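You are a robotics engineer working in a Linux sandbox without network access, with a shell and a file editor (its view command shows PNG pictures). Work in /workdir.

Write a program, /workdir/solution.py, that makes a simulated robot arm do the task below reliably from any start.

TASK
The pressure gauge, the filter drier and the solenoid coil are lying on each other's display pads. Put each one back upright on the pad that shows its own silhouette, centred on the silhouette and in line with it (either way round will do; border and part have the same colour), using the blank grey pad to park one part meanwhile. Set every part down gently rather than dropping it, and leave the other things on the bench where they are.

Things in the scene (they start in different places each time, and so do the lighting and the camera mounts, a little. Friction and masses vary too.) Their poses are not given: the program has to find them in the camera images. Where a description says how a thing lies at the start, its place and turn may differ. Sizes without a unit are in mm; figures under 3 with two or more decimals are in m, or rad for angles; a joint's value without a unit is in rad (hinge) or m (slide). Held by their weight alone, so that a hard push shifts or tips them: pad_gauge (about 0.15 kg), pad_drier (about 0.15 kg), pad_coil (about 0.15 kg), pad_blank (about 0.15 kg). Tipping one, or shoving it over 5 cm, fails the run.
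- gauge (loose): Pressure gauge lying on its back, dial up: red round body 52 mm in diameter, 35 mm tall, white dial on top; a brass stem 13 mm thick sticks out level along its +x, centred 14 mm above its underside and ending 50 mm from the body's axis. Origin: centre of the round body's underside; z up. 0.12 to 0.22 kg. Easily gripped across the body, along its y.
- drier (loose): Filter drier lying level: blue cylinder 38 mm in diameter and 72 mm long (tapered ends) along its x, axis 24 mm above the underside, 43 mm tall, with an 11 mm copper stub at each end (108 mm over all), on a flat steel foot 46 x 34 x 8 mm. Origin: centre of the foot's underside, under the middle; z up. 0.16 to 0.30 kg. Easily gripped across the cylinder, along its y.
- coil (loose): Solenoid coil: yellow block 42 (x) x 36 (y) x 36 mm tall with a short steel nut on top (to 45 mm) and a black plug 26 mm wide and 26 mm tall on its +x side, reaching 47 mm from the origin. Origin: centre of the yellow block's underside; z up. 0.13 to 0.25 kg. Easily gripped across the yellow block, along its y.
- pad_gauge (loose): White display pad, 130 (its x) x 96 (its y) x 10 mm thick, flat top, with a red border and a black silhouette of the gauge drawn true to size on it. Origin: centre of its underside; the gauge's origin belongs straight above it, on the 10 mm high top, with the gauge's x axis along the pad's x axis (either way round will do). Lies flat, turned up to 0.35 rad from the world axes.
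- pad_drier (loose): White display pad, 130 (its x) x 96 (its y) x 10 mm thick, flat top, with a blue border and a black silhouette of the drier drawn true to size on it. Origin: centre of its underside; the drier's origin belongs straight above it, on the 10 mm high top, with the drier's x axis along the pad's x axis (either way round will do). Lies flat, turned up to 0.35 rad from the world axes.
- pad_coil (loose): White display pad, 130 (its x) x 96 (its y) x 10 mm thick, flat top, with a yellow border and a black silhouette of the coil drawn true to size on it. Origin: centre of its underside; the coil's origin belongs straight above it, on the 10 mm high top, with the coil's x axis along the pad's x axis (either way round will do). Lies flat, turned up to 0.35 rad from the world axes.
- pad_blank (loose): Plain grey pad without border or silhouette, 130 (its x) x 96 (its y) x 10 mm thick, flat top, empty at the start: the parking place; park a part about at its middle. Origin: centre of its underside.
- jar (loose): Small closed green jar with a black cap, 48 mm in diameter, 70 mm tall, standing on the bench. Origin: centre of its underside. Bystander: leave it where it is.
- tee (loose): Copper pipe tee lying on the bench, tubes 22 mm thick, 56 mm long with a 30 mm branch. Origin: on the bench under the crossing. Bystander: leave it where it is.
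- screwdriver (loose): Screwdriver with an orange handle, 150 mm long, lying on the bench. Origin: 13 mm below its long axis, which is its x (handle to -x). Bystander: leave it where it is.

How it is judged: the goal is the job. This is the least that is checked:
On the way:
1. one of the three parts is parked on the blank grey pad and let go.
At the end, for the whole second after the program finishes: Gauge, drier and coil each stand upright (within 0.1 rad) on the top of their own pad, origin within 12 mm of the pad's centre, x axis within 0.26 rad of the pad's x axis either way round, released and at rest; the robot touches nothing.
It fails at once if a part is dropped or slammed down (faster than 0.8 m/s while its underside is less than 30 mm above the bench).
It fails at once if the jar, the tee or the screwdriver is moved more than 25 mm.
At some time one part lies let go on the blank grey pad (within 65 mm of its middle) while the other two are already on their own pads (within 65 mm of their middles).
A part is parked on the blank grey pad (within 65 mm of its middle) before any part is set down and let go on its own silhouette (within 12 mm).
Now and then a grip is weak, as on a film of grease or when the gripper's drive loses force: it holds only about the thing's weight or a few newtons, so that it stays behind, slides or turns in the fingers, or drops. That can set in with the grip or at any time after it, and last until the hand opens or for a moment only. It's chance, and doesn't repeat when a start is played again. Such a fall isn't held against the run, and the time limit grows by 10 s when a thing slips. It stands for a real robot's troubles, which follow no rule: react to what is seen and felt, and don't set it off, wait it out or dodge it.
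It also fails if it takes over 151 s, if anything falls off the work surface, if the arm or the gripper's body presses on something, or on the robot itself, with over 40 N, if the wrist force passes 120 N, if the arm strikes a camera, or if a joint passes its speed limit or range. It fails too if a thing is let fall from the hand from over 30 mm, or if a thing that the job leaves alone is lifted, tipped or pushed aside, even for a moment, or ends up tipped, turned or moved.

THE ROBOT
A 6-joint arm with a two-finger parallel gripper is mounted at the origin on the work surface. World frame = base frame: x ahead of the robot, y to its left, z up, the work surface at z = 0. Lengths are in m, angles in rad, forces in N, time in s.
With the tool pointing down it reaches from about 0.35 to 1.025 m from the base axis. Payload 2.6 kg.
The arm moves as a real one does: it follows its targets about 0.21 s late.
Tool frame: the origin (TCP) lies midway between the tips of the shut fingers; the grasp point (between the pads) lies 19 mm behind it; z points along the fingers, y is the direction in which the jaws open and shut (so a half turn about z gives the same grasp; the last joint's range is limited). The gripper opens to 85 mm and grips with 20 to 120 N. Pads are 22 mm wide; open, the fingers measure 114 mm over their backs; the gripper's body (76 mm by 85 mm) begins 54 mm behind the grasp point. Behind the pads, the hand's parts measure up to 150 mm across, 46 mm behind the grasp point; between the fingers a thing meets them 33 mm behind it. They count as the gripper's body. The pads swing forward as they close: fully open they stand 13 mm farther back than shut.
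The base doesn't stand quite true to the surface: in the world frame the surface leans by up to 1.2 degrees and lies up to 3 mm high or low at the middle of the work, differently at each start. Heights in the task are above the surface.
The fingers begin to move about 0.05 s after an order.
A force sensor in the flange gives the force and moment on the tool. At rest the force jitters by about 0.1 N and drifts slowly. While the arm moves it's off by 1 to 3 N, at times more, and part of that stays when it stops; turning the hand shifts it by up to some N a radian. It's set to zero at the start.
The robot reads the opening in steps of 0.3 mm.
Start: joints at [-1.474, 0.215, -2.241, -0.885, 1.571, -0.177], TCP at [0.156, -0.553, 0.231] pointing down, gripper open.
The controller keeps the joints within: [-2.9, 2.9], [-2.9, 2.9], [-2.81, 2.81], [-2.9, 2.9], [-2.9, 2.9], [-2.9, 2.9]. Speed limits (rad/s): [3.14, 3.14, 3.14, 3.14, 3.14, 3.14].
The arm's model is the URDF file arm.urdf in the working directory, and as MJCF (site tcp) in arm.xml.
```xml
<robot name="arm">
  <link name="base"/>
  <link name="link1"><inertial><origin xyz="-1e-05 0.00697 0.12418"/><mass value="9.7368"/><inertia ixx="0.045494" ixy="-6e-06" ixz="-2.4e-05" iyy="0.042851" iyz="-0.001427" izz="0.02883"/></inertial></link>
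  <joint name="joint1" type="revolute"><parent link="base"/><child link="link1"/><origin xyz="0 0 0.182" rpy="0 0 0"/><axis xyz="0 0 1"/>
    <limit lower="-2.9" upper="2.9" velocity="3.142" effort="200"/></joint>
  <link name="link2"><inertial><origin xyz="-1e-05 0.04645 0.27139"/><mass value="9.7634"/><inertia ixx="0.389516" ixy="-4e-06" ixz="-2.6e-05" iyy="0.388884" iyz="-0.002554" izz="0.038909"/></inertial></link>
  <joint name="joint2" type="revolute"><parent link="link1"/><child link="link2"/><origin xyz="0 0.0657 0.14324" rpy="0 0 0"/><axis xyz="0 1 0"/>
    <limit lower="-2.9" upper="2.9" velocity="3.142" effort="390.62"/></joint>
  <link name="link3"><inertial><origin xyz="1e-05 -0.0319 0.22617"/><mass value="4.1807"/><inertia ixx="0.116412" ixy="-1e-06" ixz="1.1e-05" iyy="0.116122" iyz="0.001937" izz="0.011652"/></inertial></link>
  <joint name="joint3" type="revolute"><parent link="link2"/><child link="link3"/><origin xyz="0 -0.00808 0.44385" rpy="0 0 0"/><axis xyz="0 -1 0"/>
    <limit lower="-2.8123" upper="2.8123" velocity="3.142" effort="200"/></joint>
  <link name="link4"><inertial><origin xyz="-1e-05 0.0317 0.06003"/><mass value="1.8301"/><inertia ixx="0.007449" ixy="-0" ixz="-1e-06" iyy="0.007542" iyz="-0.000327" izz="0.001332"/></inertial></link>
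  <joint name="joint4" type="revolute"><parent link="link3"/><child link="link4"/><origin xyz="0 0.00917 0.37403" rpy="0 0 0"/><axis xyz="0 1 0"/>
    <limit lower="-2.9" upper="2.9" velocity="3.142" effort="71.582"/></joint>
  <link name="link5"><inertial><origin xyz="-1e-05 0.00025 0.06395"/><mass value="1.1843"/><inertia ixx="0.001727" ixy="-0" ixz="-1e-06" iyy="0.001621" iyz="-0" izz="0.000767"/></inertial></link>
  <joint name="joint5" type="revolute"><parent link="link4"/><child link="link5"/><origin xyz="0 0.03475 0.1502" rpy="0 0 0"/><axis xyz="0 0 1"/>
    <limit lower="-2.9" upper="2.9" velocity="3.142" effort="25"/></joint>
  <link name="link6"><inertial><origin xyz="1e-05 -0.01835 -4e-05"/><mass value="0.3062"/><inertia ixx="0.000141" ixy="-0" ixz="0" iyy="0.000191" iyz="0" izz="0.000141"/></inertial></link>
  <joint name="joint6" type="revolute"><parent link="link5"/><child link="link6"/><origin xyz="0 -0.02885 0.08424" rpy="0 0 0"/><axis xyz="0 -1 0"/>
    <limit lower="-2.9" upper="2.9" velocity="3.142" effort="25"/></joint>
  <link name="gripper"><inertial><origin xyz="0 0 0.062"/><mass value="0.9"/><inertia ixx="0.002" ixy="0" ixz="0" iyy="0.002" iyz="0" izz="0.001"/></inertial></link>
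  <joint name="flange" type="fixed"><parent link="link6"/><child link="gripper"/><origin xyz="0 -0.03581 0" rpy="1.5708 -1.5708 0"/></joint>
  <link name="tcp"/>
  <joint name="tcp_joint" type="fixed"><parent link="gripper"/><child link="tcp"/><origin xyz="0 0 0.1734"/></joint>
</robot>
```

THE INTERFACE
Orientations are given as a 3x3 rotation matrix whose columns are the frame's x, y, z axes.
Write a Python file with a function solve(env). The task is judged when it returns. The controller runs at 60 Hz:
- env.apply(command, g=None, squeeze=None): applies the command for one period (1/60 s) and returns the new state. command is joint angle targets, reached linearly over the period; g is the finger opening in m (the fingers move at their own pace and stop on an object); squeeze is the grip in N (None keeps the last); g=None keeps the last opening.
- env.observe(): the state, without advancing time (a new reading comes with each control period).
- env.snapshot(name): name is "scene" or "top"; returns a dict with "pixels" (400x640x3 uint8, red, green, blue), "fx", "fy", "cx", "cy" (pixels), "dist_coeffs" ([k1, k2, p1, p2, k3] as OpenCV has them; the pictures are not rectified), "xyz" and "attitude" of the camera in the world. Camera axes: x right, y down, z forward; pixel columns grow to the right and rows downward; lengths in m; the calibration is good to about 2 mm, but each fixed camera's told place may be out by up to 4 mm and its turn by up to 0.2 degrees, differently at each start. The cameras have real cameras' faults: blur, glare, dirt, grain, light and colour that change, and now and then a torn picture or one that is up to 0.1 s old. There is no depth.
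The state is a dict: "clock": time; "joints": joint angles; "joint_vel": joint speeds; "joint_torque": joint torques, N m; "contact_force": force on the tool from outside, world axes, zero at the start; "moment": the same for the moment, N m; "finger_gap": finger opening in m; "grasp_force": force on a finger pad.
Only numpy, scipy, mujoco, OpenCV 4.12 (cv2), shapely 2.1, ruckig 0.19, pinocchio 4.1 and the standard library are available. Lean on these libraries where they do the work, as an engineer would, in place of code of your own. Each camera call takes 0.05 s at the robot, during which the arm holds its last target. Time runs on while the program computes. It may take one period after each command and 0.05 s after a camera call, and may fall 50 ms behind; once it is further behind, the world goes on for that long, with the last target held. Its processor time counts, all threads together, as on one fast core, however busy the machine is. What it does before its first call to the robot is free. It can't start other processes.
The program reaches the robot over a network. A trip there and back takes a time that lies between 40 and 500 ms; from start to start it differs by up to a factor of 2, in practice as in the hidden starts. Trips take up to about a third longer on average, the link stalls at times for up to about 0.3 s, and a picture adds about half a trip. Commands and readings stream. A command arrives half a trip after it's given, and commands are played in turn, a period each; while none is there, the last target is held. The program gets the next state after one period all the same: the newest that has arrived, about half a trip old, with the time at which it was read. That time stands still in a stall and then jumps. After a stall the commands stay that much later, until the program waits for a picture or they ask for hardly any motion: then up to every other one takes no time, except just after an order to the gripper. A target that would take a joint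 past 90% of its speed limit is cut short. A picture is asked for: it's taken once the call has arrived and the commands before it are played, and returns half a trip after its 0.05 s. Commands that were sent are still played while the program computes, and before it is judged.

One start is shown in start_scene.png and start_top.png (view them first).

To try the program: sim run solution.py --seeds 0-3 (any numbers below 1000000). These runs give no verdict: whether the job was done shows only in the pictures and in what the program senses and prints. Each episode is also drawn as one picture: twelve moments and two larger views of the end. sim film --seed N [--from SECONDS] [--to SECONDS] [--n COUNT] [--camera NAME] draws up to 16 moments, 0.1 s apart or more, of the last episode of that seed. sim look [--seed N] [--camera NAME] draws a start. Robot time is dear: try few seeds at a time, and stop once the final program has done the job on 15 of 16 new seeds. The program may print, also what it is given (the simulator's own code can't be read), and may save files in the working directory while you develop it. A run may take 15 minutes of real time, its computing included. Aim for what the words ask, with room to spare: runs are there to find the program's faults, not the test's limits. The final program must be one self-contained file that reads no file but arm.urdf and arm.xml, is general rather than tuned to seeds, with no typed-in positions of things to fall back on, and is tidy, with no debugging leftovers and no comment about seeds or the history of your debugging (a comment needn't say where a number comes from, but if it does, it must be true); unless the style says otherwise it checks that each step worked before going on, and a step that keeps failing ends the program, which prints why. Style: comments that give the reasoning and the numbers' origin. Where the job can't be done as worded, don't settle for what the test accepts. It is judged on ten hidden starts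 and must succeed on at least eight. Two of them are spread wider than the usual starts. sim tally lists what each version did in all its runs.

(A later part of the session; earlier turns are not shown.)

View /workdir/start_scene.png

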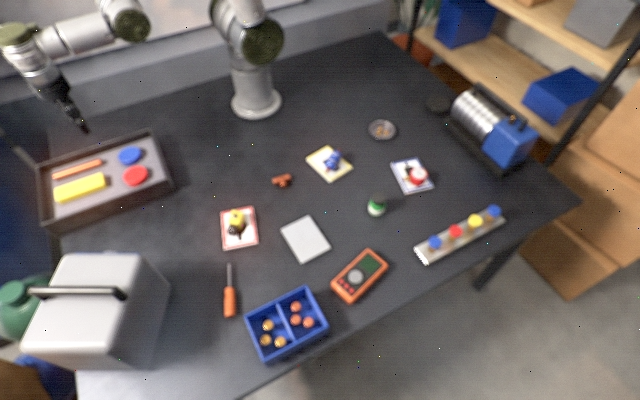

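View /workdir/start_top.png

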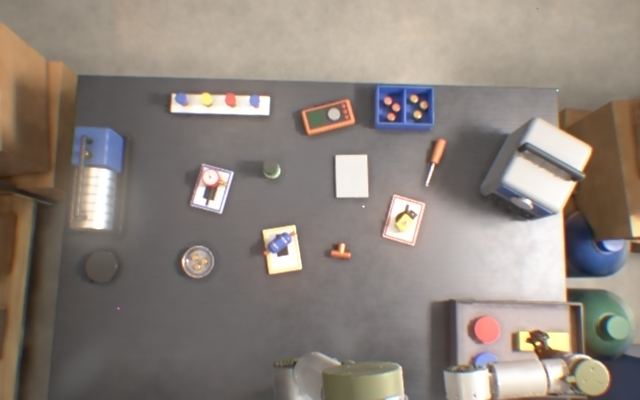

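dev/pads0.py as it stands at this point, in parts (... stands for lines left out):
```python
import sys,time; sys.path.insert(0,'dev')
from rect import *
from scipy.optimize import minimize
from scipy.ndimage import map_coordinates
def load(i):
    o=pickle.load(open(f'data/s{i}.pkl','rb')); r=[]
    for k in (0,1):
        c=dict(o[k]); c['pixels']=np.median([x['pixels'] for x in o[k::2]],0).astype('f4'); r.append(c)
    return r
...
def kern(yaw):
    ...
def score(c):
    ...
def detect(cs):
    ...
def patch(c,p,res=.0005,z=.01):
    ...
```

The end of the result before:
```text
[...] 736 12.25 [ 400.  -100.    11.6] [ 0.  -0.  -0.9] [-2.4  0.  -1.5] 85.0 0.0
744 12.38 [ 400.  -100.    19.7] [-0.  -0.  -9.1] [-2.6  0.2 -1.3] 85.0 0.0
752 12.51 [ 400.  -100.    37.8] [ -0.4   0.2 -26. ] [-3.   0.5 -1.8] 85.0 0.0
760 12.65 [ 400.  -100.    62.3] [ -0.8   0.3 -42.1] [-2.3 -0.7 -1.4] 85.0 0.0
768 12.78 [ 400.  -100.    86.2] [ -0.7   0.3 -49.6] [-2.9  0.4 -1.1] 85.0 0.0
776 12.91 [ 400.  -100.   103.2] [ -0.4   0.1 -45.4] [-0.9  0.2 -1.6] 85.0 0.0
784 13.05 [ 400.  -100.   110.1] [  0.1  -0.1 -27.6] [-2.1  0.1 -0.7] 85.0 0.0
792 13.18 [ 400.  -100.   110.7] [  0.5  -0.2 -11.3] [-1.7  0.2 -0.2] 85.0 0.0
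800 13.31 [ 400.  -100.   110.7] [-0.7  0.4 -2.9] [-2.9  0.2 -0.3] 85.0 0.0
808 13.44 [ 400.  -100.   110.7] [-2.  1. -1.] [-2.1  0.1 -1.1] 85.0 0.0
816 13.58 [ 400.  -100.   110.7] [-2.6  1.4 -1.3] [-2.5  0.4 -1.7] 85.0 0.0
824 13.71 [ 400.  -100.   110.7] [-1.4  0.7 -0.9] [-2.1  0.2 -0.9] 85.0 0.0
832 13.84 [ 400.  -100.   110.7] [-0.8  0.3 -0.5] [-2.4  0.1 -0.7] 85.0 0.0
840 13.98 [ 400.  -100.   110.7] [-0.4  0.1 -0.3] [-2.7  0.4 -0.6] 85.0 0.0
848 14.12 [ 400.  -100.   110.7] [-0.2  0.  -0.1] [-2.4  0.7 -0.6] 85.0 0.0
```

```bash
cd /workdir; cat > dev/part_vision.py <<'E'
import itertools

import cv2
import mujoco
import numpy as np
import ruckig
from scipy.optimize import least_squares, linear_sum_assignment
from scipy.spatial.transform import Rotation

cv2.setNumThreads(1)  # all threads' processor time counts, so more of them gain nothing

PARTS = ("gauge", "drier", "coil")
PAD_HALF = np.array([0.065, 0.048])  # task: 130 x 96 mm
PAD_TOP = 0.010                      # task: 10 mm thick
WORK_X, WORK_Y = (0.22, 0.90), (-0.60, 0.60)  # the stretch of bench that is searched


class Failure(Exception):
    """A step could not be done; the message says why."""


def turn(yaw):
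    c, s = np.cos(yaw), np.sin(yaw)
    return np.array([[c, -s], [s, c]])


def wrap(angle, period=2 * np.pi):
    return (angle + period / 2) % period - period / 2


# ------------------------------------------------------------------------------------------
# What the things look like
# ------------------------------------------------------------------------------------------
# Linear red, green, blue relative to the pads' white, measured in the cameras' pictures.
# They are only starting values: every fit adjusts them to the light it finds.
COLOURS = {
    "bench": (0.12, 0.12, 0.13), "white": (1.0, 1.0, 1.0), "grey": (0.7, 0.7, 0.7),
    "edge": (0.5, 0.5, 0.5), "ink": (0.06, 0.06, 0.06),
    "gauge border": (0.7, 0.08, 0.08), "drier border": (0.08, 0.15, 0.6),
    "coil border": (0.9, 0.7, 0.15),
    "red": (0.7, 0.12, 0.12), "red side": (0.5, 0.06, 0.06), "dial": (1.0, 1.0, 1.0),
    "brass": (0.7, 0.42, 0.15), "blue": (0.12, 0.22, 0.7), "band": (0.45, 0.55, 0.9),
    "copper": (0.7, 0.3, 0.2), "steel": (0.5, 0.5, 0.4),
    "yellow": (0.9, 0.75, 0.15), "yellow side": (0.55, 0.42, 0.06), "plug": (0.07, 0.07, 0.07),
}
PAINT = {name: i for i, name in enumerate(COLOURS)}
ALBEDO = np.array(list(COLOURS.values()))


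def box(x0, x1, half_y, z0, z1):
    return np.array(list(itertools.product((x0, x1), (-half_y, half_y), {z0, z1})), float)


def drum(radius, z0, z1, x=0.0):
    a = np.linspace(0, 2 * np.pi, 20, endpoint=False)
    return np.array([(x + radius * np.cos(t), radius * np.sin(t), z) for z in {z0, z1} for t in a])


def rod(z, *sections):
    """A solid of revolution along x at height z, from (x, radius) sections."""
    a = np.linspace(0, 2 * np.pi, 12, endpoint=False)
    return np.array([(x, r * np.cos(t), z + r * np.sin(t)) for x, r in sections for t in a])


class Shape:
    """Convex solids in mm, each a list of (paint, corners): the solid, then marks on it."""

    def __init__(self, *solids):
        pieces = [piece for solid in solids for piece in solid]
        self.points = np.vstack([corners for _, corners in pieces]) / 1000
        ends = np.cumsum([len(corners) for _, corners in pieces])
        spans = iter(slice(end - len(corners), end) for end, (_, corners) in zip(ends, pieces))
        self.solids = [[(PAINT[paint], next(spans)) for paint, _ in solid] for solid in solids]
        self.centres = np.array([solid[0][1].mean(0) for solid in solids]) / 1000


def pad_shape(name, silhouette):
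    slab = [("edge", box(-65, 65, 48, 0, 10))]
    if not silhouette:
        return Shape(slab + [("grey", box(-65, 65, 48, 10, 10))])
    # The border's inset (2 mm) and width (6 mm) are read off the pictures.
    return Shape(slab + [("white", box(-65, 65, 48, 10, 10)),
                         (name + " border", box(-63, 63, 46, 10, 10)),
                         ("white", box(-57, 57, 40, 10, 10))] + [("ink", s) for s in silhouette])


# Sizes are the task's; the dial, bands, taper, nut and screw are read off the pictures.
PAD_SHAPES = {
    "gauge": pad_shape("gauge", [drum(26, 10, 10), box(0, 50, 6.5, 10, 10)]),
    "drier": pad_shape("drier", [box(-36, 36, 19, 10, 10), box(-54, 54, 5.5, 10, 10)]),
    "coil": pad_shape("coil", [box(-21, 21, 18, 10, 10), box(0, 47, 13, 10, 10)]),
    "blank": pad_shape("blank", None),
}
PART_SHAPES = {
    "gauge": Shape([("red side", drum(26, 0, 35)), ("red", drum(26, 35, 35)),
                    ("dial", drum(22, 35, 35))],
                   [("brass", rod(14, (26, 6.5), (50, 6.5)))]),
    "drier": Shape([("steel", box(-23, 23, 17, 0, 8))],
                   [("blue", rod(24, (-36, 11), (-27, 19), (27, 19), (36, 11))),
                    ("band", box(-18, -13, 12, 40, 40)), ("band", box(13, 18, 12, 40, 40))],
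                   [("copper", rod(24, (36, 5.5), (54, 5.5)))],
                   [("copper", rod(24, (-54, 5.5), (-36, 5.5)))]),
    "coil": Shape([("yellow side", box(-21, 21, 18, 0, 36)), ("yellow", box(-21, 21, 18, 36, 36)),
                   ("steel", drum(7, 36, 45))],
                  [("plug", box(21, 47, 13, 4, 30)), ("steel", drum(3, 30, 30, x=35))]),
}


# ------------------------------------------------------------------------------------------
# Cameras
# ------------------------------------------------------------------------------------------
class Camera:
    """Projects bench points (world x, y and height above the leaning bench) into a picture."""

    def __init__(self, shot):
        self.focal = np.array([shot["fx"], shot["fy"]])
        self.centre = np.array([shot["cx"], shot["cy"]])
        self.distortion = np.array(shot["dist_coeffs"], float)
        self.told = np.array(shot["xyz"], float), np.array(shot["attitude"], float)
        self.blur = 0.9  # pixels; a starting value that the fits replace
        self.image = None
        self.correct(np.zeros(6), np.zeros(3))

    def correct(self, error, plane):
        self.xyz = self.told[0] + error[:3]
        self.attitude = Rotation.from_rotvec(error[3:]).as_matrix() @ self.told[1]
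        self.plane = plane

    def load(self, frames):
        """The median of the frames removes grain and a torn frame; stuck pixels are patched."""
        image = np.median(frames, axis=0).astype(np.float32) / 255
        ring = np.ones((3, 3), np.uint8)
        ring[1, 1] = 0
        low, high = cv2.erode(image, ring), cv2.dilate(image, ring)
        stuck = (np.maximum(image - high, low - image) > 0.2).any(2)
        image[stuck] = cv2.medianBlur(image, 3)[stuck]
        self.image = image

    def project(self, points):
        world = np.array(points, float)
        world[..., 2] += bench_height(self.plane, world[..., :2])
        local = (world - self.xyz) @ self.attitude
        x, y = local[..., 0] / local[..., 2], local[..., 1] / local[..., 2]
        # OpenCV's lens model; cv2.projectPoints also works out a Jacobian, too slow here.
        k1, k2, p1, p2, k3 = self.distortion
        r2 = x * x + y * y
        radial = 1 + r2 * (k1 + r2 * (k2 + r2 * k3))
        return np.stack([x * radial + 2 * p1 * x * y + p2 * (r2 + 2 * x * x),
                         y * radial + 2 * p2 * x * y + p1 * (r2 + 2 * y * y)], -1) \
            * self.focal + self.centre

    def sample(self, xy, height):
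        """The picture's colours at a 2-D array of bench points."""
        uv = self.project(raised(xy, height)).astype(np.float32)
        return cv2.remap(self.image, uv, None, cv2.INTER_LINEAR, borderMode=cv2.BORDER_REPLICATE)


def bench_height(plane, xy):
    """plane is (height at the middle of the work, slope along x, slope along y)."""
    return plane[0] + plane[1] * (xy[..., 0] - np.mean(WORK_X)) + plane[2] * xy[..., 1]


def raised(xy, height):
    xy = np.asarray(xy, float)
    return np.concatenate([xy, np.full(xy.shape[:-1] + (1,), height)], -1)


def grid(x_range, y_range, step):
    return np.stack(np.meshgrid(np.arange(*x_range, step), np.arange(*y_range, step),
                                indexing="ij"), -1)


def placed(points, pose):
    """Points of a thing at pose (x, y, yaw[, height of its underside]) as bench points."""
    return np.column_stack([points[:, :2] @ turn(pose[2]).T + pose[:2],
                            points[:, 2] + (pose[3] if len(pose) > 3 else 0.0)])


# ------------------------------------------------------------------------------------------
# Finding poses by drawing the things and comparing the drawing with the pictures
# ------------------------------------------------------------------------------------------
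# A pixel covers about 3 mm and the exposure runs from nearly black to washed out, so colour
# thresholds and contours are not enough. The drawing is blurred in linear light and then
# saturates as the sensor does, which keeps edges in place even where white bleeds over them.
FINE = 4  # the drawing's subpixels per pixel


def tone(light):
    """Linear light to picture value: gamma 2 with a soft shoulder at white."""
    light = np.maximum(light, 1e-4)
    return np.sqrt(light / np.sqrt(np.sqrt(1 + np.square(np.square(light)))))


def robust(squares):
    """Cauchy loss: shadows, glints and clutter are not drawn and must not pull at the fit."""
    return np.log1p(squares)


class Patch:
    """A cut-out of one camera's picture with the colours that explain it."""

    def __init__(self, camera, xy, radius):
        self.camera = camera
        uv = camera.project(drum(radius, 0.0, 0.05) + raised(xy, 0.0))
        self.corner = np.maximum(np.floor(uv.min(0)), 0).astype(int)
        right, bottom = np.ceil(uv.max(0)).astype(int)
        self.image = camera.image[self.corner[1]:bottom, self.corner[0]:right]
        self.rows, self.cols = self.image.shape[:2]
        row, col = np.indices((self.rows * FINE, self.cols * FINE)) // FINE
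        self.bins = ((row * self.cols + col) * len(PAINT)).ravel()
        dark, bright = np.percentile(self.image.mean(2), [3, 97])
        # A misfit of a tenth of the contrast is ordinary; beyond it the loss flattens.
        self.scale = 0.1 * (bright - dark) + 0.01
        # Per channel: the log of each paint's own factor, the log of the gain, and the glare.
        self.light = np.zeros((len(PAINT) + 2, 3))
        gain = bright ** 2 * (1.5 if bright > 0.97 else 1.0)
        self.light[-2] = np.log(gain)
        self.light[-1] = max(dark ** 2 / gain - 0.1, 0.0)

    def colours(self):
        return np.exp(self.light[-2]) * (ALBEDO * np.exp(self.light[:-2]) + self.light[-1])

    def cover(self, things):
        """Each paint's share of each pixel, for (shape, pose) pairs drawn in the order given."""
        labels = np.zeros((self.rows * FINE, self.cols * FINE), np.uint8)
        for shape, pose in things:
            uv = self.camera.project(placed(shape.points, pose)) - self.corner
            uv = np.round(((uv + 0.5) * FINE - 0.5) * 16).astype(np.int32)  # 4 fraction bits
            away = np.linalg.norm(placed(shape.centres, pose) - self.camera.xyz, axis=1)
            for i in np.argsort(-away):
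                for paint, span in shape.solids[i]:
                    cv2.fillConvexPoly(labels, cv2.convexHull(uv[span]), paint, shift=4)
        count = np.bincount(self.bins + labels.ravel(), minlength=self.image[..., 0].size * len(PAINT))
        return count.reshape(self.rows, self.cols, -1).astype(np.float32) / FINE ** 2

    def soften(self, image, blur=None):
        return cv2.GaussianBlur(image, (9, 9), blur or self.camera.blur)

    def radiance(self, things):
        return self.soften(self.cover(things) @ self.colours().astype(np.float32))

    def misfit(self, light, image):
        return robust(np.square((tone(light) - image) / self.scale).mean(-1))


def light_prior():
    """How far a patch's colours may stray: shading changes brightness more than hue."""
    paint = np.linalg.inv(0.30 ** 2 * np.ones((3, 3)) + 0.12 ** 2 * np.eye(3))
    stiffness = np.kron(np.eye(len(PAINT) + 2), paint)
    stiffness[:3, :3] *= 0.1       # the glossy bench varies far more than the things on it
    stiffness[3:6, 3:6] *= 10      # white is the reference
    stiffness[-6:-3, -6:-3] = np.linalg.inv(25 * np.ones((3, 3)) + 0.3 ** 2 * np.eye(3))
    stiffness[-3:, -3:] = np.linalg.inv(0.3 ** 2 * np.ones((3, 3)) + 0.03 ** 2 * np.eye(3))
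    return stiffness


LIGHT_PRIOR = light_prior()
PIXEL_WEIGHT = 0.3  # blur makes neighbouring pixels' errors alike, so each counts for less


def fit(patches, scene, start, spread, rounds, fit_blur=False):
    """Gauss-Newton fit of geometry and colours to the patches; returns (geometry, cost).

    scene(geometry, i) lists the things to draw in patch i. spread is the standard deviation
    allowed about start; entries of zero stay fixed. Every third entry is an angle. The solver
    is written out because the colours' Jacobian is analytic and the geometry's is not."""
    geometry = np.array(start, float)
    free = np.flatnonzero(spread)
    nudge = np.where(free % 3 == 2, 0.03, 0.001)  # about a subpixel at the things' edges
    n, m = len(free), LIGHT_PRIOR.shape[0]
    for _ in range(rounds):
        hessian = np.zeros((n + (m + 1) * len(patches),) * 2)
        gradient = np.zeros(len(hessian))
        hessian[range(n), range(n)] = 1 / np.square(spread)[free]
        gradient[:n] = (geometry - start)[free] / np.square(spread)[free]
        for i, patch in enumerate(patches):
            colours = patch.colours().astype(np.float32)
            sharp = patch.cover(scene(geometry, i))
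            cover = patch.soften(sharp)
            light = cover @ colours
            columns = []
            for k, h in zip(free, nudge):
                moved = geometry.copy()
                moved[k] += h
                columns.append((patch.radiance(scene(moved, i)) - light) / h)
            wider = patch.soften(sharp @ colours, patch.camera.blur + 0.05)
            columns.append((wider - light) / 0.05 * fit_blur)
            error = (tone(light) - patch.image) / patch.scale
            weight = np.sqrt(PIXEL_WEIGHT / (1 + np.square(error).mean(-1, keepdims=True)))
            slope = (tone(light * 1.01) - tone(light)) / (0.01 * np.maximum(light, 1e-4))
            slope = slope * weight / patch.scale
            gain = np.exp(patch.light[-2])
            own = n + i * (m + 1)
            for c in range(3):
                paints = cover * np.float32(colours[:, c] - gain[c] * patch.light[-1, c])
                jac = np.dstack([col[..., c] for col in columns]
                                + [paints, light[..., c], np.full_like(light[..., c], gain[c])])
                jac = (jac * slope[..., c:c + 1]).reshape(-1, jac.shape[-1])
                index = np.r_[:n, own, own + 1 + c:own + 1 + m:3]
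                hessian[np.ix_(index, index)] += jac.T @ jac
                gradient[index] += jac.T @ (error * weight)[..., c].ravel()
            block = slice(own + 1, own + 1 + m)
            hessian[block, block] += LIGHT_PRIOR
            gradient[block] += LIGHT_PRIOR @ patch.light.ravel()
            hessian[own, own] += 25  # damps the blur's steps
        step = -np.linalg.solve(hessian, gradient)
        geometry[free] += np.clip(step[:n], -5 * nudge, 5 * nudge)
        for patch, part in zip(patches, step[n:].reshape(len(patches), -1)):
            patch.camera.blur = float(np.clip(patch.camera.blur + part[0], 0.4, 2.2))
            patch.light = patch.light + np.clip(part[1:], -0.4, 0.4).reshape(-1, 3)
    cost = sum(PIXEL_WEIGHT * 3 * p.misfit(p.radiance(scene(geometry, i)), p.image).sum()
               + p.light.ravel() @ LIGHT_PRIOR @ p.light.ravel() for i, p in enumerate(patches))
    return geometry, cost


def scan(patches, background, shape, centre, reach, height):
    """Try a shape at every yaw and whole-pixel shift within reach (x, y) of centre.

    Returns (gain, pose) for each yaw, best first; gain is the misfit that the shape removes."""
    spots = grid((-reach[0], reach[0] + 1e-4), (-reach[1], reach[1] + 1e-4), 0.002) + centre
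    yaws = np.linspace(-np.pi, np.pi, 20, endpoint=False)
    gains = np.zeros((len(yaws),) + spots.shape[:2])
    for patch in patches:
        behind = patch.radiance(background)
        before = patch.misfit(behind, patch.image)
        middle = height + 0.025
        shifts = (patch.camera.project(raised(spots, middle))
                  - patch.camera.project(raised(centre, middle)))
        low, high = np.floor(shifts.min((0, 1))).astype(int), np.ceil(shifts.max((0, 1))).astype(int)
        du, dv = np.meshgrid(np.arange(low[0], high[0] + 1), np.arange(low[1], high[1] + 1))
        offsets = (dv * patch.cols + du).reshape(-1, 1)
        known = np.dstack([behind, patch.image, before]).reshape(-1, 7).T.copy()
        for k, yaw in enumerate(yaws):
            cover = patch.soften(patch.cover([(shape, np.r_[centre, yaw, height])]))
            cover = cover.reshape(-1, len(PAINT))
            own = np.flatnonzero(cover[:, 0] < 0.85)
            sprite = (cover[own, 1:] @ patch.colours()[1:]).astype(np.float32)
            there = known.take(own + offsets, axis=1, mode="clip")
            error = tone(there[:3] * cover[own, 0] + sprite.T[:, None]) - there[3:6]
            after = robust(np.square(error / np.float32(patch.scale)).mean(0))
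            gain = (there[6] - after).sum(1).reshape(du.shape).astype(np.float32)
            gains[k] += cv2.remap(gain, (shifts - low).astype(np.float32), None, cv2.INTER_LINEAR)
    best = [(g.max(), np.r_[spots.reshape(-1, 2)[g.argmax()], yaw, height]) for g, yaw in zip(gains, yaws)]
    return sorted(best, key=lambda found: -found[0])


def outline_scores(camera, spots, yaws, step):
    """How much each spot and yaw looks like a bright pad-sized rectangle on a darker bench."""
    bright = camera.sample(spots, PAD_TOP).mean(2)
    offsets = grid((-22.0, 23.0), (-22.0, 23.0), 1.0) * step
    scores = []
    for yaw in yaws:
        local = offsets @ turn(yaw)
        score = 1.0
        for axis, sign in itertools.product((0, 1), (1, -1)):
            depth = (PAD_HALF[axis] - sign * local[..., axis]) / 0.006
            edge = depth * np.exp(-depth ** 2 / 2) * (abs(local[..., 1 - axis]) < PAD_HALF[1 - axis] - step)
            edge = np.where(edge > 0, edge / edge[edge > 0].sum(), -edge / edge[edge < 0].sum())
            # A product, so that all four sides have to be there.
            score = score * np.maximum(cv2.filter2D(bright, -1, edge.astype(np.float32)), 0)
        scores.append(score ** 0.25)
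    return np.array(scores) / np.max(scores)


class Bench:
    """What is known of the bench: its plane, the pads' poses and the parts' poses."""

    def __init__(self, cameras):
        self.cameras = cameras
        self.plane = np.zeros(3)
        self.pads = {}   # name -> (x, y, yaw)
        self.parts = {}  # name -> (x, y, yaw, height of the underside)

    def find_pads(self):
        step = 0.004
        spots = grid(WORK_X, WORK_Y, step)
        yaws = np.linspace(-0.5, 0.5, 11)  # task: up to 0.35 rad, and some starts spread wider
        scores = [outline_scores(camera, spots, yaws, step) for camera in self.cameras]
        # Until they are adjusted the two views disagree by up to 15 mm, hence the dilation.
        both = sum(cv2.dilate(score.max(0), np.ones((5, 5))) for score in scores)
        rough = []
        for _ in PAD_SHAPES:
            if both.max() < 0.6:
                raise Failure("fewer than four pads are to be seen")
            away = np.linalg.norm(spots - spots.reshape(-1, 2)[both.argmax()], axis=-1)
            both[away < 0.09] = 0  # pads are 96 mm wide and do not overlap
            peaks = [np.unravel_index((score * (away < 0.025)).argmax(), score.shape) for score in scores]
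            rough.append([np.r_[spots[i, j], yaws[k]] for k, i, j in peaks])
        seen = {}
        for name, poses in zip(self.name_pads(rough), rough):
            seen[name] = [fit([Patch(camera, pose[:2], 0.085)], lambda g, _: [(PAD_SHAPES[name], g)],
                              pose, np.array([0.01, 0.01, 0.2]), 7, fit_blur=name == "blank")[0]
                          for camera, pose in zip(self.cameras, poses)]
        self.adjust(seen)

    def name_pads(self, rough):
        """Names the pads by the hue of their borders, relative to the four borders' mean."""
        local = grid((-0.064, 0.065), (-0.046, 0.047), 0.002)
        border = (PAD_HALF - abs(local)).min(-1)
        border = (border > 0.002) & (border < 0.009)
        hues = np.zeros((4, 3))
        for i, camera in enumerate(self.cameras):
            for k, poses in enumerate(rough):
                colour = np.log(camera.sample(local @ turn(poses[i][2]).T + poses[i][:2], PAD_TOP)[border] + 0.02)
                hues[k] += np.median(colour - colour.mean(1, keepdims=True), axis=0)
        names = list(PAD_SHAPES)
        wanted = np.log([COLOURS.get(name + " border", COLOURS["grey"]) for name in names])
        wanted -= wanted.mean(1, keepdims=True)
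        return [names[k] for k in linear_sum_assignment(hues @ wanted.T, maximize=True)[1]]

    def adjust(self, seen):
        """Finds the camera errors and bench plane under which both views agree on the pads."""
        names = list(seen)
        pixels = [camera.project(raised([seen[name][i][:2] for name in names], PAD_TOP))
                  for i, camera in enumerate(self.cameras)]
        # About half of the task's bounds: 4 mm and 0.2 degrees; 3 mm and 1.2 degrees.
        spread = np.r_[np.tile([0.002] * 3 + [0.0015] * 3, 2), 0.0018, 0.01, 0.01]

        def residuals(x):
            for i, camera in enumerate(self.cameras):
                camera.correct(x[6 * i:6 * i + 6], x[12:15])
            centres = raised(x[15:].reshape(-1, 2), PAD_TOP)
            errors = [(camera.project(centres) - uv).ravel() / 0.25  # a fit is good to 1/4 pixel
                      for camera, uv in zip(self.cameras, pixels)]
            return np.concatenate(errors + [x[:15] / spread])

        x = least_squares(residuals, np.r_[np.zeros(15), np.ravel([seen[n][0][:2] for n in names])]).x
        self.resid = residuals(x)
        self.plane = x[12:15]
        for name, xy in zip(names, x[15:].reshape(-1, 2)):
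            self.pads[name] = np.r_[xy, np.mean([pose[2] for pose in seen[name]])]

    def nearest_pad(self, xy):
        return min(self.pads, key=lambda name: np.linalg.norm(self.pads[name][:2] - xy[:2]))

    def things(self, without=()):
        return ([(PAD_SHAPES[name], pose) for name, pose in self.pads.items()]
                + [(PART_SHAPES[name], pose) for name, pose in self.parts.items() if name not in without])

    def lit_patches(self, xy, radius, without=()):
        patches = [Patch(camera, xy, radius) for camera in self.cameras]
        things = self.things(without)
        fit(patches, lambda g, i: things, np.zeros(0), np.zeros(0), 5)
        for patch in patches:
            # Ink hidden by a part that is not drawn yet would take on that part's colour.
            patch.light[PAINT["ink"]] = 0
        return patches

    def find_parts(self):
        """Each part lies on another's pad, which leaves two arrangements to choose from."""
        patches = {pad: self.lit_patches(self.pads[pad][:2], 0.095) for pad in PARTS}
        found = {(part, pad): scan(patches[pad], self.things(), PART_SHAPES[part],
                                   self.pads[pad][:2], (0.048, 0.034), PAD_TOP)
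                 for part, pad in itertools.permutations(PARTS, 2)}
        self.dbg = {k: int(v[0][0]) for k, v in found.items()}
        pairs = max((list(zip(PARTS, np.roll(PARTS, k))) for k in (1, 2)),
                    key=lambda pairs: sum(found[pair][0][0] for pair in pairs))
        for part, pad in pairs:
            self.refine(part, patches[pad], found[part, pad])

    def refine(self, part, patches, found):
        """Fits the scan's best distinct yaws, then polishes the winner together with its pad."""
        period = np.pi if part == "drier" else 2 * np.pi
        starts = []
        for _, pose in found:
            if all(abs(wrap(pose[2] - other[2], period)) > 0.8 for other in starts):
                starts.append(pose)
        pad = self.nearest_pad(starts[0])
        height = starts[0][3]
        near = lambda pose: np.linalg.norm(pose[:2] - starts[0][:2]) < 0.25
        others = [(PAD_SHAPES[n], p) for n, p in self.pads.items() if n != pad and near(p)]
        others += [(PART_SHAPES[n], p) for n, p in self.parts.items() if n != part and near(p)]

        def scene(g, i):
            # g: the part's pose, the pad's pose, and what the second view is still off by.
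            shift = np.r_[g[6:8] * i, 0]
            return ([(PAD_SHAPES[pad], g[3:6] + shift)] + others
                    + [(PART_SHAPES[part], np.r_[g[:3] + shift, height])])

        lights, tries = [patch.light for patch in patches], []
        for pose in starts[:4]:
            for patch, light in zip(patches, lights):
                patch.light = light
            g, cost = fit(patches, scene, np.r_[pose[:3], self.pads[pad], 0, 0],
                          np.array([0.02, 0.02, 0.5, 0, 0, 0, 0, 0]), 5)
            tries.append((cost, g, [patch.light for patch in patches]))
        tries.sort(key=lambda t: t[0])
        _, g, lights = tries[0]
        for patch, light in zip(patches, lights):
            patch.light = light
        g, cost = fit(patches, scene, g, np.array([0.02, 0.02, 0.5, 0.005, 0.005, 0.05, 0.001, 0.001]),
                      5, fit_blur=True)
        self.parts[part], self.pads[pad] = np.r_[g[:3], height], g[3:6]
        if hasattr(self, "hook"): self.hook(part, patches, scene, g, tries, cost)
E
cat > dev/vtest.py <<'E'
import os; os.environ['OMP_NUM_THREADS']='1'; os.environ['OPENBLAS_NUM_THREADS']='1'
import sys,time,pickle; sys.path.insert(0,'dev')
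import importlib; V=importlib.import_module(os.environ.get('MOD','part_vision'))
import numpy as np, cv2
np.set_printoptions(precision=2,suppress=True,linewidth=200)
def load(f):
    o=pickle.load(open(f,'rb')); cams=[]
    for k in (0,1):
        c=V.Camera(o[k]); c.load([x['pixels'] for x in o[k::2]]); cams.append(c)
    return V.Bench(cams)
def run(i):
    b=load(f'data/s{i}.pkl'); tiles=[]; L=[]; txt=[]
    def hook(part,patches,scene,g,tries,cost):
        for k,p in enumerate(patches):
            m=V.tone(p.radiance(scene(g,k))); s=1/np.percentile(p.image,99)
            for im in (p.image,m): tiles.append(cv2.resize(np.clip(im*s*255,0,255).astype('u1'),(160,160),interpolation=cv2.INTER_CUBIC))
            L.append((k,p.light.copy(),p.cover(scene(g,k)).sum((0,1))))
        txt.append(f'   {part} yaw {V.wrap(g[2]):.2f} off {(g[:2]-g[3:5])*1e3} sh {g[6:]*1e3} cost {cost:.0f} '+' '.join(f'{t[0]-tries[0][0]:.0f}@{V.wrap(t[1][2]-g[2]):.1f}' for t in tries[1:]))
    b.hook=hook
    t=time.process_time(); b.find_pads(); t1=time.process_time(); b.find_parts(); t2=time.process_time()
    return np.hstack(tiles),L,f'{i} t {t1-t:.1f} {t2-t1:.1f} plane {b.plane*1e3} res {abs(b.resid).max():.1f} blur {np.array([c.blur for c in b.cameras])} {list(b.dbg.values())}\n'+'\n'.join(txt)
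if __name__=='__main__':
    from multiprocessing import Pool
    a,z=map(int,sys.argv[1:3]); R=Pool(4).map(run,range(a,z))
    for r in R: print(r[2])
    for k in range(0,len(R),12): cv2.imwrite(f'pics/v{k//12}.png',np.vstack([r[0] for r in R[k:k+12]])[...,::-1])
    for n,j in V.PAINT.items():
        print(n,[np.median([V.ALBEDO[j]*np.exp(l[j]) for r in R for k,l,c in r[1] if c[j]>3 and k==cam] or [np.zeros(3)],0) for cam in (0,1)])
    print('veil',[np.percentile([l[-1].mean() for r in R for k,l,c in r[1] if k==cam],[10,50,90]) for cam in (0,1)])
E
python dev/vtest.py 0 24
```

View /workdir/pics/v0.png

```text
0 t 2.0 27.9 plane [ 1.29  0.91 11.05] res 1.2 blur [0.61 1.14] [1129, 94, -171, 771, 861, 189]
   gauge yaw 1.88 off [-1.85  0.59] sh [-0.81  0.23] cost 4685 46@-2.2 79@-0.8 138@1.6
   drier yaw -2.89 off [3.41 4.74] sh [-0.29  0.24] cost 4127 379@2.5 585@0.9
   coil yaw 3.11 off [ 0.07 -7.07] sh [-0.88  0.37] cost 3366 388@-0.8 443@-1.8 462@2.9
1 t 1.9 15.9 plane [-1.03 -4.02 -7.65] res 1.3 blur [0.81 1.63] [1073, -54, -264, 1220, 894, 102]
   gauge yaw -0.32 off [-4.57 -3.88] sh [-1.   -0.21] cost 1485 208@-0.9 221@-2.8 223@2.5
   drier yaw -3.07 off [12.57 13.64] sh [-0.53 -0.27] cost 2568 887@2.4 937@0.7
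   coil yaw -3.04 off [21.44 18.6 ] sh [ 0.58 -0.42] cost 5340 264@3.1 341@-1.3 459@0.8
2 t 1.9 21.7 plane [ 0.15  6.65 17.49] res 1.7 blur [0.68 1.13] [898, -82, -444, 786, 664, 154]
   gauge yaw -0.37 off [-2.98 -3.85] sh [-0.14  0.51] cost 3385 16@2.0 82@1.1 96@-3.1
   drier yaw -0.32 off [-1.79  9.3 ] sh [-0.62 -0.54] cost 3611 471@-2.4 539@-0.7
   coil yaw 2.32 off [-20.11  18.95] sh [0.15 0.53] cost 2709 7@-3.0 66@-1.0 241@0.8
3 t 1.9 18.4 plane [-0.72  2.97  9.8 ] res 1.1 blur [0.69 1.02] [1071, -45, -162, 925, 1094, 388]
   gauge yaw -0.35 off [23.2  -6.15] sh [ 0.04 -0.67] cost 3642 77@1.9 91@-2.7 129@1.0
   drier yaw -3.14 off [-3.17  9.72] sh [-1.12  0.44] cost 4040 612@2.3 660@0.8
   coil yaw 1.56 off [31.44 -6.83] sh [-0.38 -0.32] cost 3266 565@-0.8 623@1.5 685@-1.7
4 t 2.1 21.8 plane [ 1.14 -4.18  0.32] res 1.0 blur [0.68 1.15] [1038, -41, -377, 629, 550, 397]
   gauge yaw 1.54 off [ 9.75 -2.35] sh [-0.25 -0.77] cost 2258 130@-1.9 144@1.0 147@2.0
   drier yaw 3.01 off [-2.41 14.08] sh [-0.35  0.06] cost 2740 431@2.5 661@0.9
   coil yaw -0.04 off [-3.17 -3.34] sh [ 0.25 -0.51] cost 3730 398@-0.7 464@-3.1 475@0.9
5 t 1.9 19.8 plane [-0.23 -1.85 22.12] res 2.2 blur [0.61 1.25] [1149, 137, -464, 442, 463, 276]
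   gauge yaw 1.25 off [23.73 -2.49] sh [0.37 0.88] cost 3474 46@-0.9 111@2.3 136@1.3
   drier yaw -0.52 off [20.96  0.07] sh [-0.21  0.3 ] cost 4623 432@-2.4 526@-1.0
   coil yaw -1.15 off [-18.42  12.6 ] sh [ 0.03 -0.56] cost 3022 155@2.7 277@1.8 281@0.8
6 t 1.9 22.0 plane [ 0.12 -7.98  5.77] res 1.0 blur [0.66 1.09] [993, -170, -69, 759, 848, 326]
   gauge yaw 1.96 off [-26.2    2.67] sh [-0.    0.09] cost 3202 92@0.9 142@2.8 144@-2.6
   drier yaw -0.20 off [-1.26  5.77] sh [-0.47  0.84] cost 2798 462@-2.5 679@-1.0
   coil yaw -0.76 off [4.32 3.72] sh [ 0.52 -0.43] cost 2625 226@3.0 536@2.2 617@-2.4
7 t 1.9 18.8 plane [ 0.87  3.59 14.25] res 1.4 blur [0.63 1.15] [980, -123, -154, 419, 869, 190]
   gauge yaw 0.10 off [-0.42  8.16] sh [-0.54 -0.4 ] cost 2322 50@0.8 74@2.4 88@-1.0
   drier yaw -0.21 off [-10.4   -1.58] sh [-0.5   0.74] cost 3983 166@-2.3 315@-0.9
   coil yaw -0.50 off [2.69 3.02] sh [ 0.82 -1.13] cost 2261 346@2.1 455@0.8 458@3.1
8 t 2.0 12.1 plane [-1.04 -2.89 -1.61] res 1.0 blur [0.69 1.  ] [1259, -162, -56, 689, 775, 598]
   gauge yaw -0.08 off [2.71 6.43] sh [0.29 0.69] cost 3429 23@2.3 62@1.1 82@-3.0
   drier yaw -0.33 off [-5.6  -2.88] sh [-0.15  0.31] cost 2859 431@-0.8 490@-2.3
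   coil yaw -0.07 off [1.99 0.25] sh [-0.06 -0.89] cost 3005 285@1.7 452@-0.7 454@2.5
9 t 1.9 13.6 plane [  0.29 -10.42  -1.43] res 1.0 blur [0.54 1.17] [1033, 217, -373, 691, 407, 236]
   gauge yaw -1.12 off [0.72 2.59] sh [0.03 0.35] cost 2693 85@2.1 111@-1.4 128@1.1
   drier yaw 3.09 off [10.24  6.94] sh [-0.74 -0.01] cost 4418 324@2.3 401@0.9
   coil yaw 0.60 off [ -3.92 -13.73] sh [-0.16  1.35] cost 4309 159@2.9 269@-2.1 435@0.9
10 t 1.9 12.9 plane [-0.07 -0.51  5.16] res 1.0 blur [0.55 1.12] [785, -29, -409, 559, 710, 101]
   gauge yaw 0.88 off [-7.25  5.47] sh [-0.96 -1.11] cost 3479 70@-2.7 95@1.4 107@-1.5
   drier yaw -0.89 off [ 4.05 -5.65] sh [-0.28  0.14] cost 5609 645@-2.4 679@-0.9
   coil yaw -0.67 off [-11.07   5.34] sh [ 1.94 -0.04] cost 2922 121@2.0 274@-3.1 505@1.0
11 t 1.9 12.3 plane [-0.8   7.3   0.76] res 1.6 blur [0.59 1.15] [1194, 224, -352, 609, 513, 349]
   gauge yaw 0.79 off [4.69 2.04] sh [-0.51  0.76] cost 4037 2@-1.5 16@0.7 91@2.8
   drier yaw -0.26 off [10.53 14.97] sh [0.4  0.16] cost 4406 270@-0.9 312@-2.3
   coil yaw 1.38 off [-19.03  21.02] sh [ 0.26 -0.6 ] cost 5368 35@-2.7 250@0.7 337@-1.7
12 t 1.9 10.6 plane [-0.66  4.76 -9.36] res 0.9 blur [0.62 1.12] [1285, 11, -237, 811, 702, 265]
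   gauge yaw 1.88 off [ 4.11 -0.47] sh [-1.13  0.56] cost 4437 60@-1.2 83@1.0 103@-2.1
   drier yaw -2.91 off [13.55 -5.98] sh [-0.24 -0.37] cost 1784 826@2.4 955@0.9
   coil yaw -0.01 off [-2.43 -4.1 ] sh [ 0.56 -0.41] cost 1605 396@2.9 604@-1.8 616@1.3
13 t 1.8 11.6 plane [ 0.53 -0.54  2.74] res 1.1 blur [0.76 1.26] [1422, -6, -109, 667, 897, 376]
   gauge yaw 0.95 off [ 4.87 -1.27] sh [-1.01  0.28] cost 2551 5@-0.9 155@-1.8 167@0.9
   drier yaw -0.34 off [0.92 6.96] sh [-0.47 -0.97] cost 2368 287@-2.3 415@-0.8
   coil yaw -0.04 off [ 9.45 -6.56] sh [0.14 0.78] cost 5015 448@-3.1 513@0.9 578@-0.8
14 t 1.9 9.5 plane [-0.35 15.35 -6.7 ] res 1.5 blur [0.55 1.2 ] [1024, -115, -289, 603, 739, 105]
   gauge yaw 0.63 off [8.04 3.28] sh [-1.44  0.83] cost 2887 111@0.9 132@-1.2 149@1.9
   drier yaw -1.82 off [ 9.44 -7.51] sh [-0.91  1.37] cost 3869 694@0.7 927@-0.9
   coil yaw 1.89 off [ 2.14 -8.06] sh [-0.96 -0.01] cost 2817 265@-0.9 449@-1.8 457@0.9
15 t 1.9 11.7 plane [-0.78  6.41 12.1 ] res 1.2 blur [0.6  1.17] [1101, -1, -388, 890, 610, 310]
   gauge yaw 0.67 off [-17.24   6.95] sh [-0.    0.08] cost 6182 29@2.5 128@-1.0 136@0.9
   drier yaw -3.02 off [6.46 8.16] sh [ 0.51 -0.51] cost 2535 456@0.6 764@2.2
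   coil yaw -0.08 off [-12.23 -13.5 ] sh [-0.29 -0.01] cost 3312 343@3.0 430@-1.8 590@1.0
16 t 1.9 11.6 plane [-0.66 -2.62 -8.88] res 0.9 blur [0.63 1.31] [992, 121, -127, 918, 818, 216]
   gauge yaw -0.02 off [-0.93 -3.51] sh [-1.08  0.55] cost 1930 57@1.0 114@2.5 138@-0.9
   drier yaw -3.01 off [-20.52  14.82] sh [0.08 0.03] cost 7425 403@0.6 666@2.2
   coil yaw 0.26 off [ 5.29 -8.09] sh [-0.53  0.47] cost 2470 734@2.6 750@-2.8 819@1.0
17 t 1.8 12.7 plane [-1.25  3.11 13.46] res 1.4 blur [0.66 1.07] [845, 218, -132, 567, 700, 237]
   gauge yaw -0.05 off [-7.42 -5.41] sh [-0.02 -0.15] cost 2763 6@2.3 45@-0.9 70@-3.1
   drier yaw -2.97 off [-4.27 18.52] sh [-0.34  0.11] cost 5530 380@0.7 489@2.1
   coil yaw 1.42 off [  7.78 -13.17] sh [-0.36  0.59] cost 2334 328@-0.5 494@1.1 519@3.0
18 t 1.9 10.4 plane [-0.52  9.91  7.34] res 1.0 blur [0.51 1.36] [820, 91, 88, 1012, 741, 233]
   gauge yaw 0.61 off [-14.44  -3.51] sh [0.09 1.15] cost 2506 104@-0.9 115@2.2 121@-1.8
   drier yaw -3.10 off [-9.95  7.52] sh [-0.64  0.32] cost 2463 593@0.8 746@2.2
   coil yaw -2.77 off [11.3   6.71] sh [1.01 0.03] cost 1835 447@-0.8 474@1.9 495@2.8
19 t 1.8 10.9 plane [ 0.59  3.   11.02] res 1.2 blur [0.77 1.15] [874, -47, -254, 870, 769, 82]
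   gauge yaw -0.52 off [1.22 7.86] sh [-1.59 -0.66] cost 2231 61@1.5 69@2.7 179@-1.6
   drier yaw 3.07 off [-1.38  8.88] sh [-0.09 -0.62] cost 2506 499@2.5 640@0.9
   coil yaw -0.72 off [-2.19  3.64] sh [0.49 0.31] cost 3645 127@2.3 330@1.6 506@-3.1
20 t 1.8 9.9 plane [ -0.3   -0.58 -14.57] res 1.5 blur [0.64 1.15] [889, -130, 29, 749, 1060, 340]
   gauge yaw 1.22 off [-10.57  -0.57] sh [ 0.06 -0.23] cost 4372 129@1.0 182@-1.5 193@1.9
   drier yaw -1.60 off [11.81  7.12] sh [ 0.58 -0.33] cost 3989 590@0.8 697@-0.8
   coil yaw -0.08 off [10.   -6.32] sh [-0.83  0.22] cost 4782 393@-0.8 537@1.7 730@2.5
21 t 1.8 13.1 plane [  0.58 -11.16  -5.38] res 1.3 blur [0.67 1.28] [889, -203, -143, 528, 1217, 225]
   gauge yaw 2.59 off [3.25 7.12] sh [ 0.02 -0.39] cost 2399 73@-1.0 80@-1.9 132@2.8
   drier yaw -2.94 off [17.88 -6.57] sh [ 0.59 -0.47] cost 3043 398@0.9 609@2.3
   coil yaw -1.92 off [-26.78  22.51] sh [ 0.68 -0.31] cost 2306 340@-3.1 508@-2.2 538@-0.8
22 t 1.9 10.8 plane [-0.32  1.12 -2.42] res 1.3 blur [0.68 0.98] [1243, 29, -60, 869, 1053, 555]
   gauge yaw 2.54 off [-3.78  5.91] sh [-0.62  1.16] cost 4196 22@-2.8 81@-0.8 131@0.9
   drier yaw -3.06 off [0.54 5.88] sh [-1.36  1.7 ] cost 2936 383@2.2 473@0.8
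   coil yaw 0.04 off [4.34 3.16] sh [0.08 0.38] cost 3786 141@2.0 388@1.0 440@2.8
23 t 1.9 11.5 plane [-0.18 -1.12 -8.  ] res 0.9 blur [0.62 1.03] [1111, -215, -16, 928, 1300, 271]
   gauge yaw -0.25 off [ 13.82 -13.  ] sh [-1.86 -0.48] cost 2257 6@1.9 52@-2.9 108@-1.0
   drier yaw -1.55 off [-19.47   3.69] sh [0.77 0.42] cost 4754 815@-0.8 963@0.9
   coil yaw 0.29 off [2.11 5.03] sh [-0.25 -0.28] cost 2315 397@1.0 577@-0.7 608@1.8
bench [array([0.06, 0.06, 0.07]), array([0.08, 0.08, 0.08])]
white [array([1.07, 1.05, 1.01]), array([1.11, 1.1 , 1.1 ])]
grey [array([0.61, 0.62, 0.62]), array([0.65, 0.64, 0.68])]
edge [array([0.3 , 0.3 , 0.31]), array([0.21, 0.22, 0.22])]
ink [array([0.05, 0.05, 0.05]), array([0.08, 0.08, 0.08])]
gauge border [array([0.5 , 0.08, 0.08]), array([0.66, 0.08, 0.08])]
drier border [array([0.08, 0.14, 0.44]), array([0.08, 0.14, 0.55])]
coil border [array([1.31, 1.06, 0.36]), array([1.07, 0.84, 0.19])]
red [array([0.45, 0.09, 0.08]), array([0.7 , 0.12, 0.12])]
red side [array([0.38, 0.05, 0.05]), array([0.39, 0.05, 0.05])]
dial [array([1.37, 1.26, 1.2 ]), array([1.35, 1.26, 1.19])]
brass [array([0.46, 0.28, 0.11]), array([0.35, 0.21, 0.08])]
blue [array([0.1 , 0.18, 0.53]), array([0.14, 0.23, 0.63])]
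band [array([0.47, 0.58, 0.97]), array([0.44, 0.52, 0.87])]
copper [array([0.52, 0.24, 0.17]), array([0.43, 0.19, 0.13])]
steel [array([0.39, 0.38, 0.3 ]), array([0.32, 0.32, 0.27])]
yellow [array([1.19, 1.01, 0.27]), array([1.18, 0.98, 0.23])]
yellow side [array([0.66, 0.52, 0.07]), array([0.47, 0.38, 0.06])]
plug [array([0.05, 0.05, 0.05]), array([0.08, 0.08, 0.07])]
veil [array([0.06, 0.12, 0.18]), array([-0.03,  0.  ,  0.06])]
```

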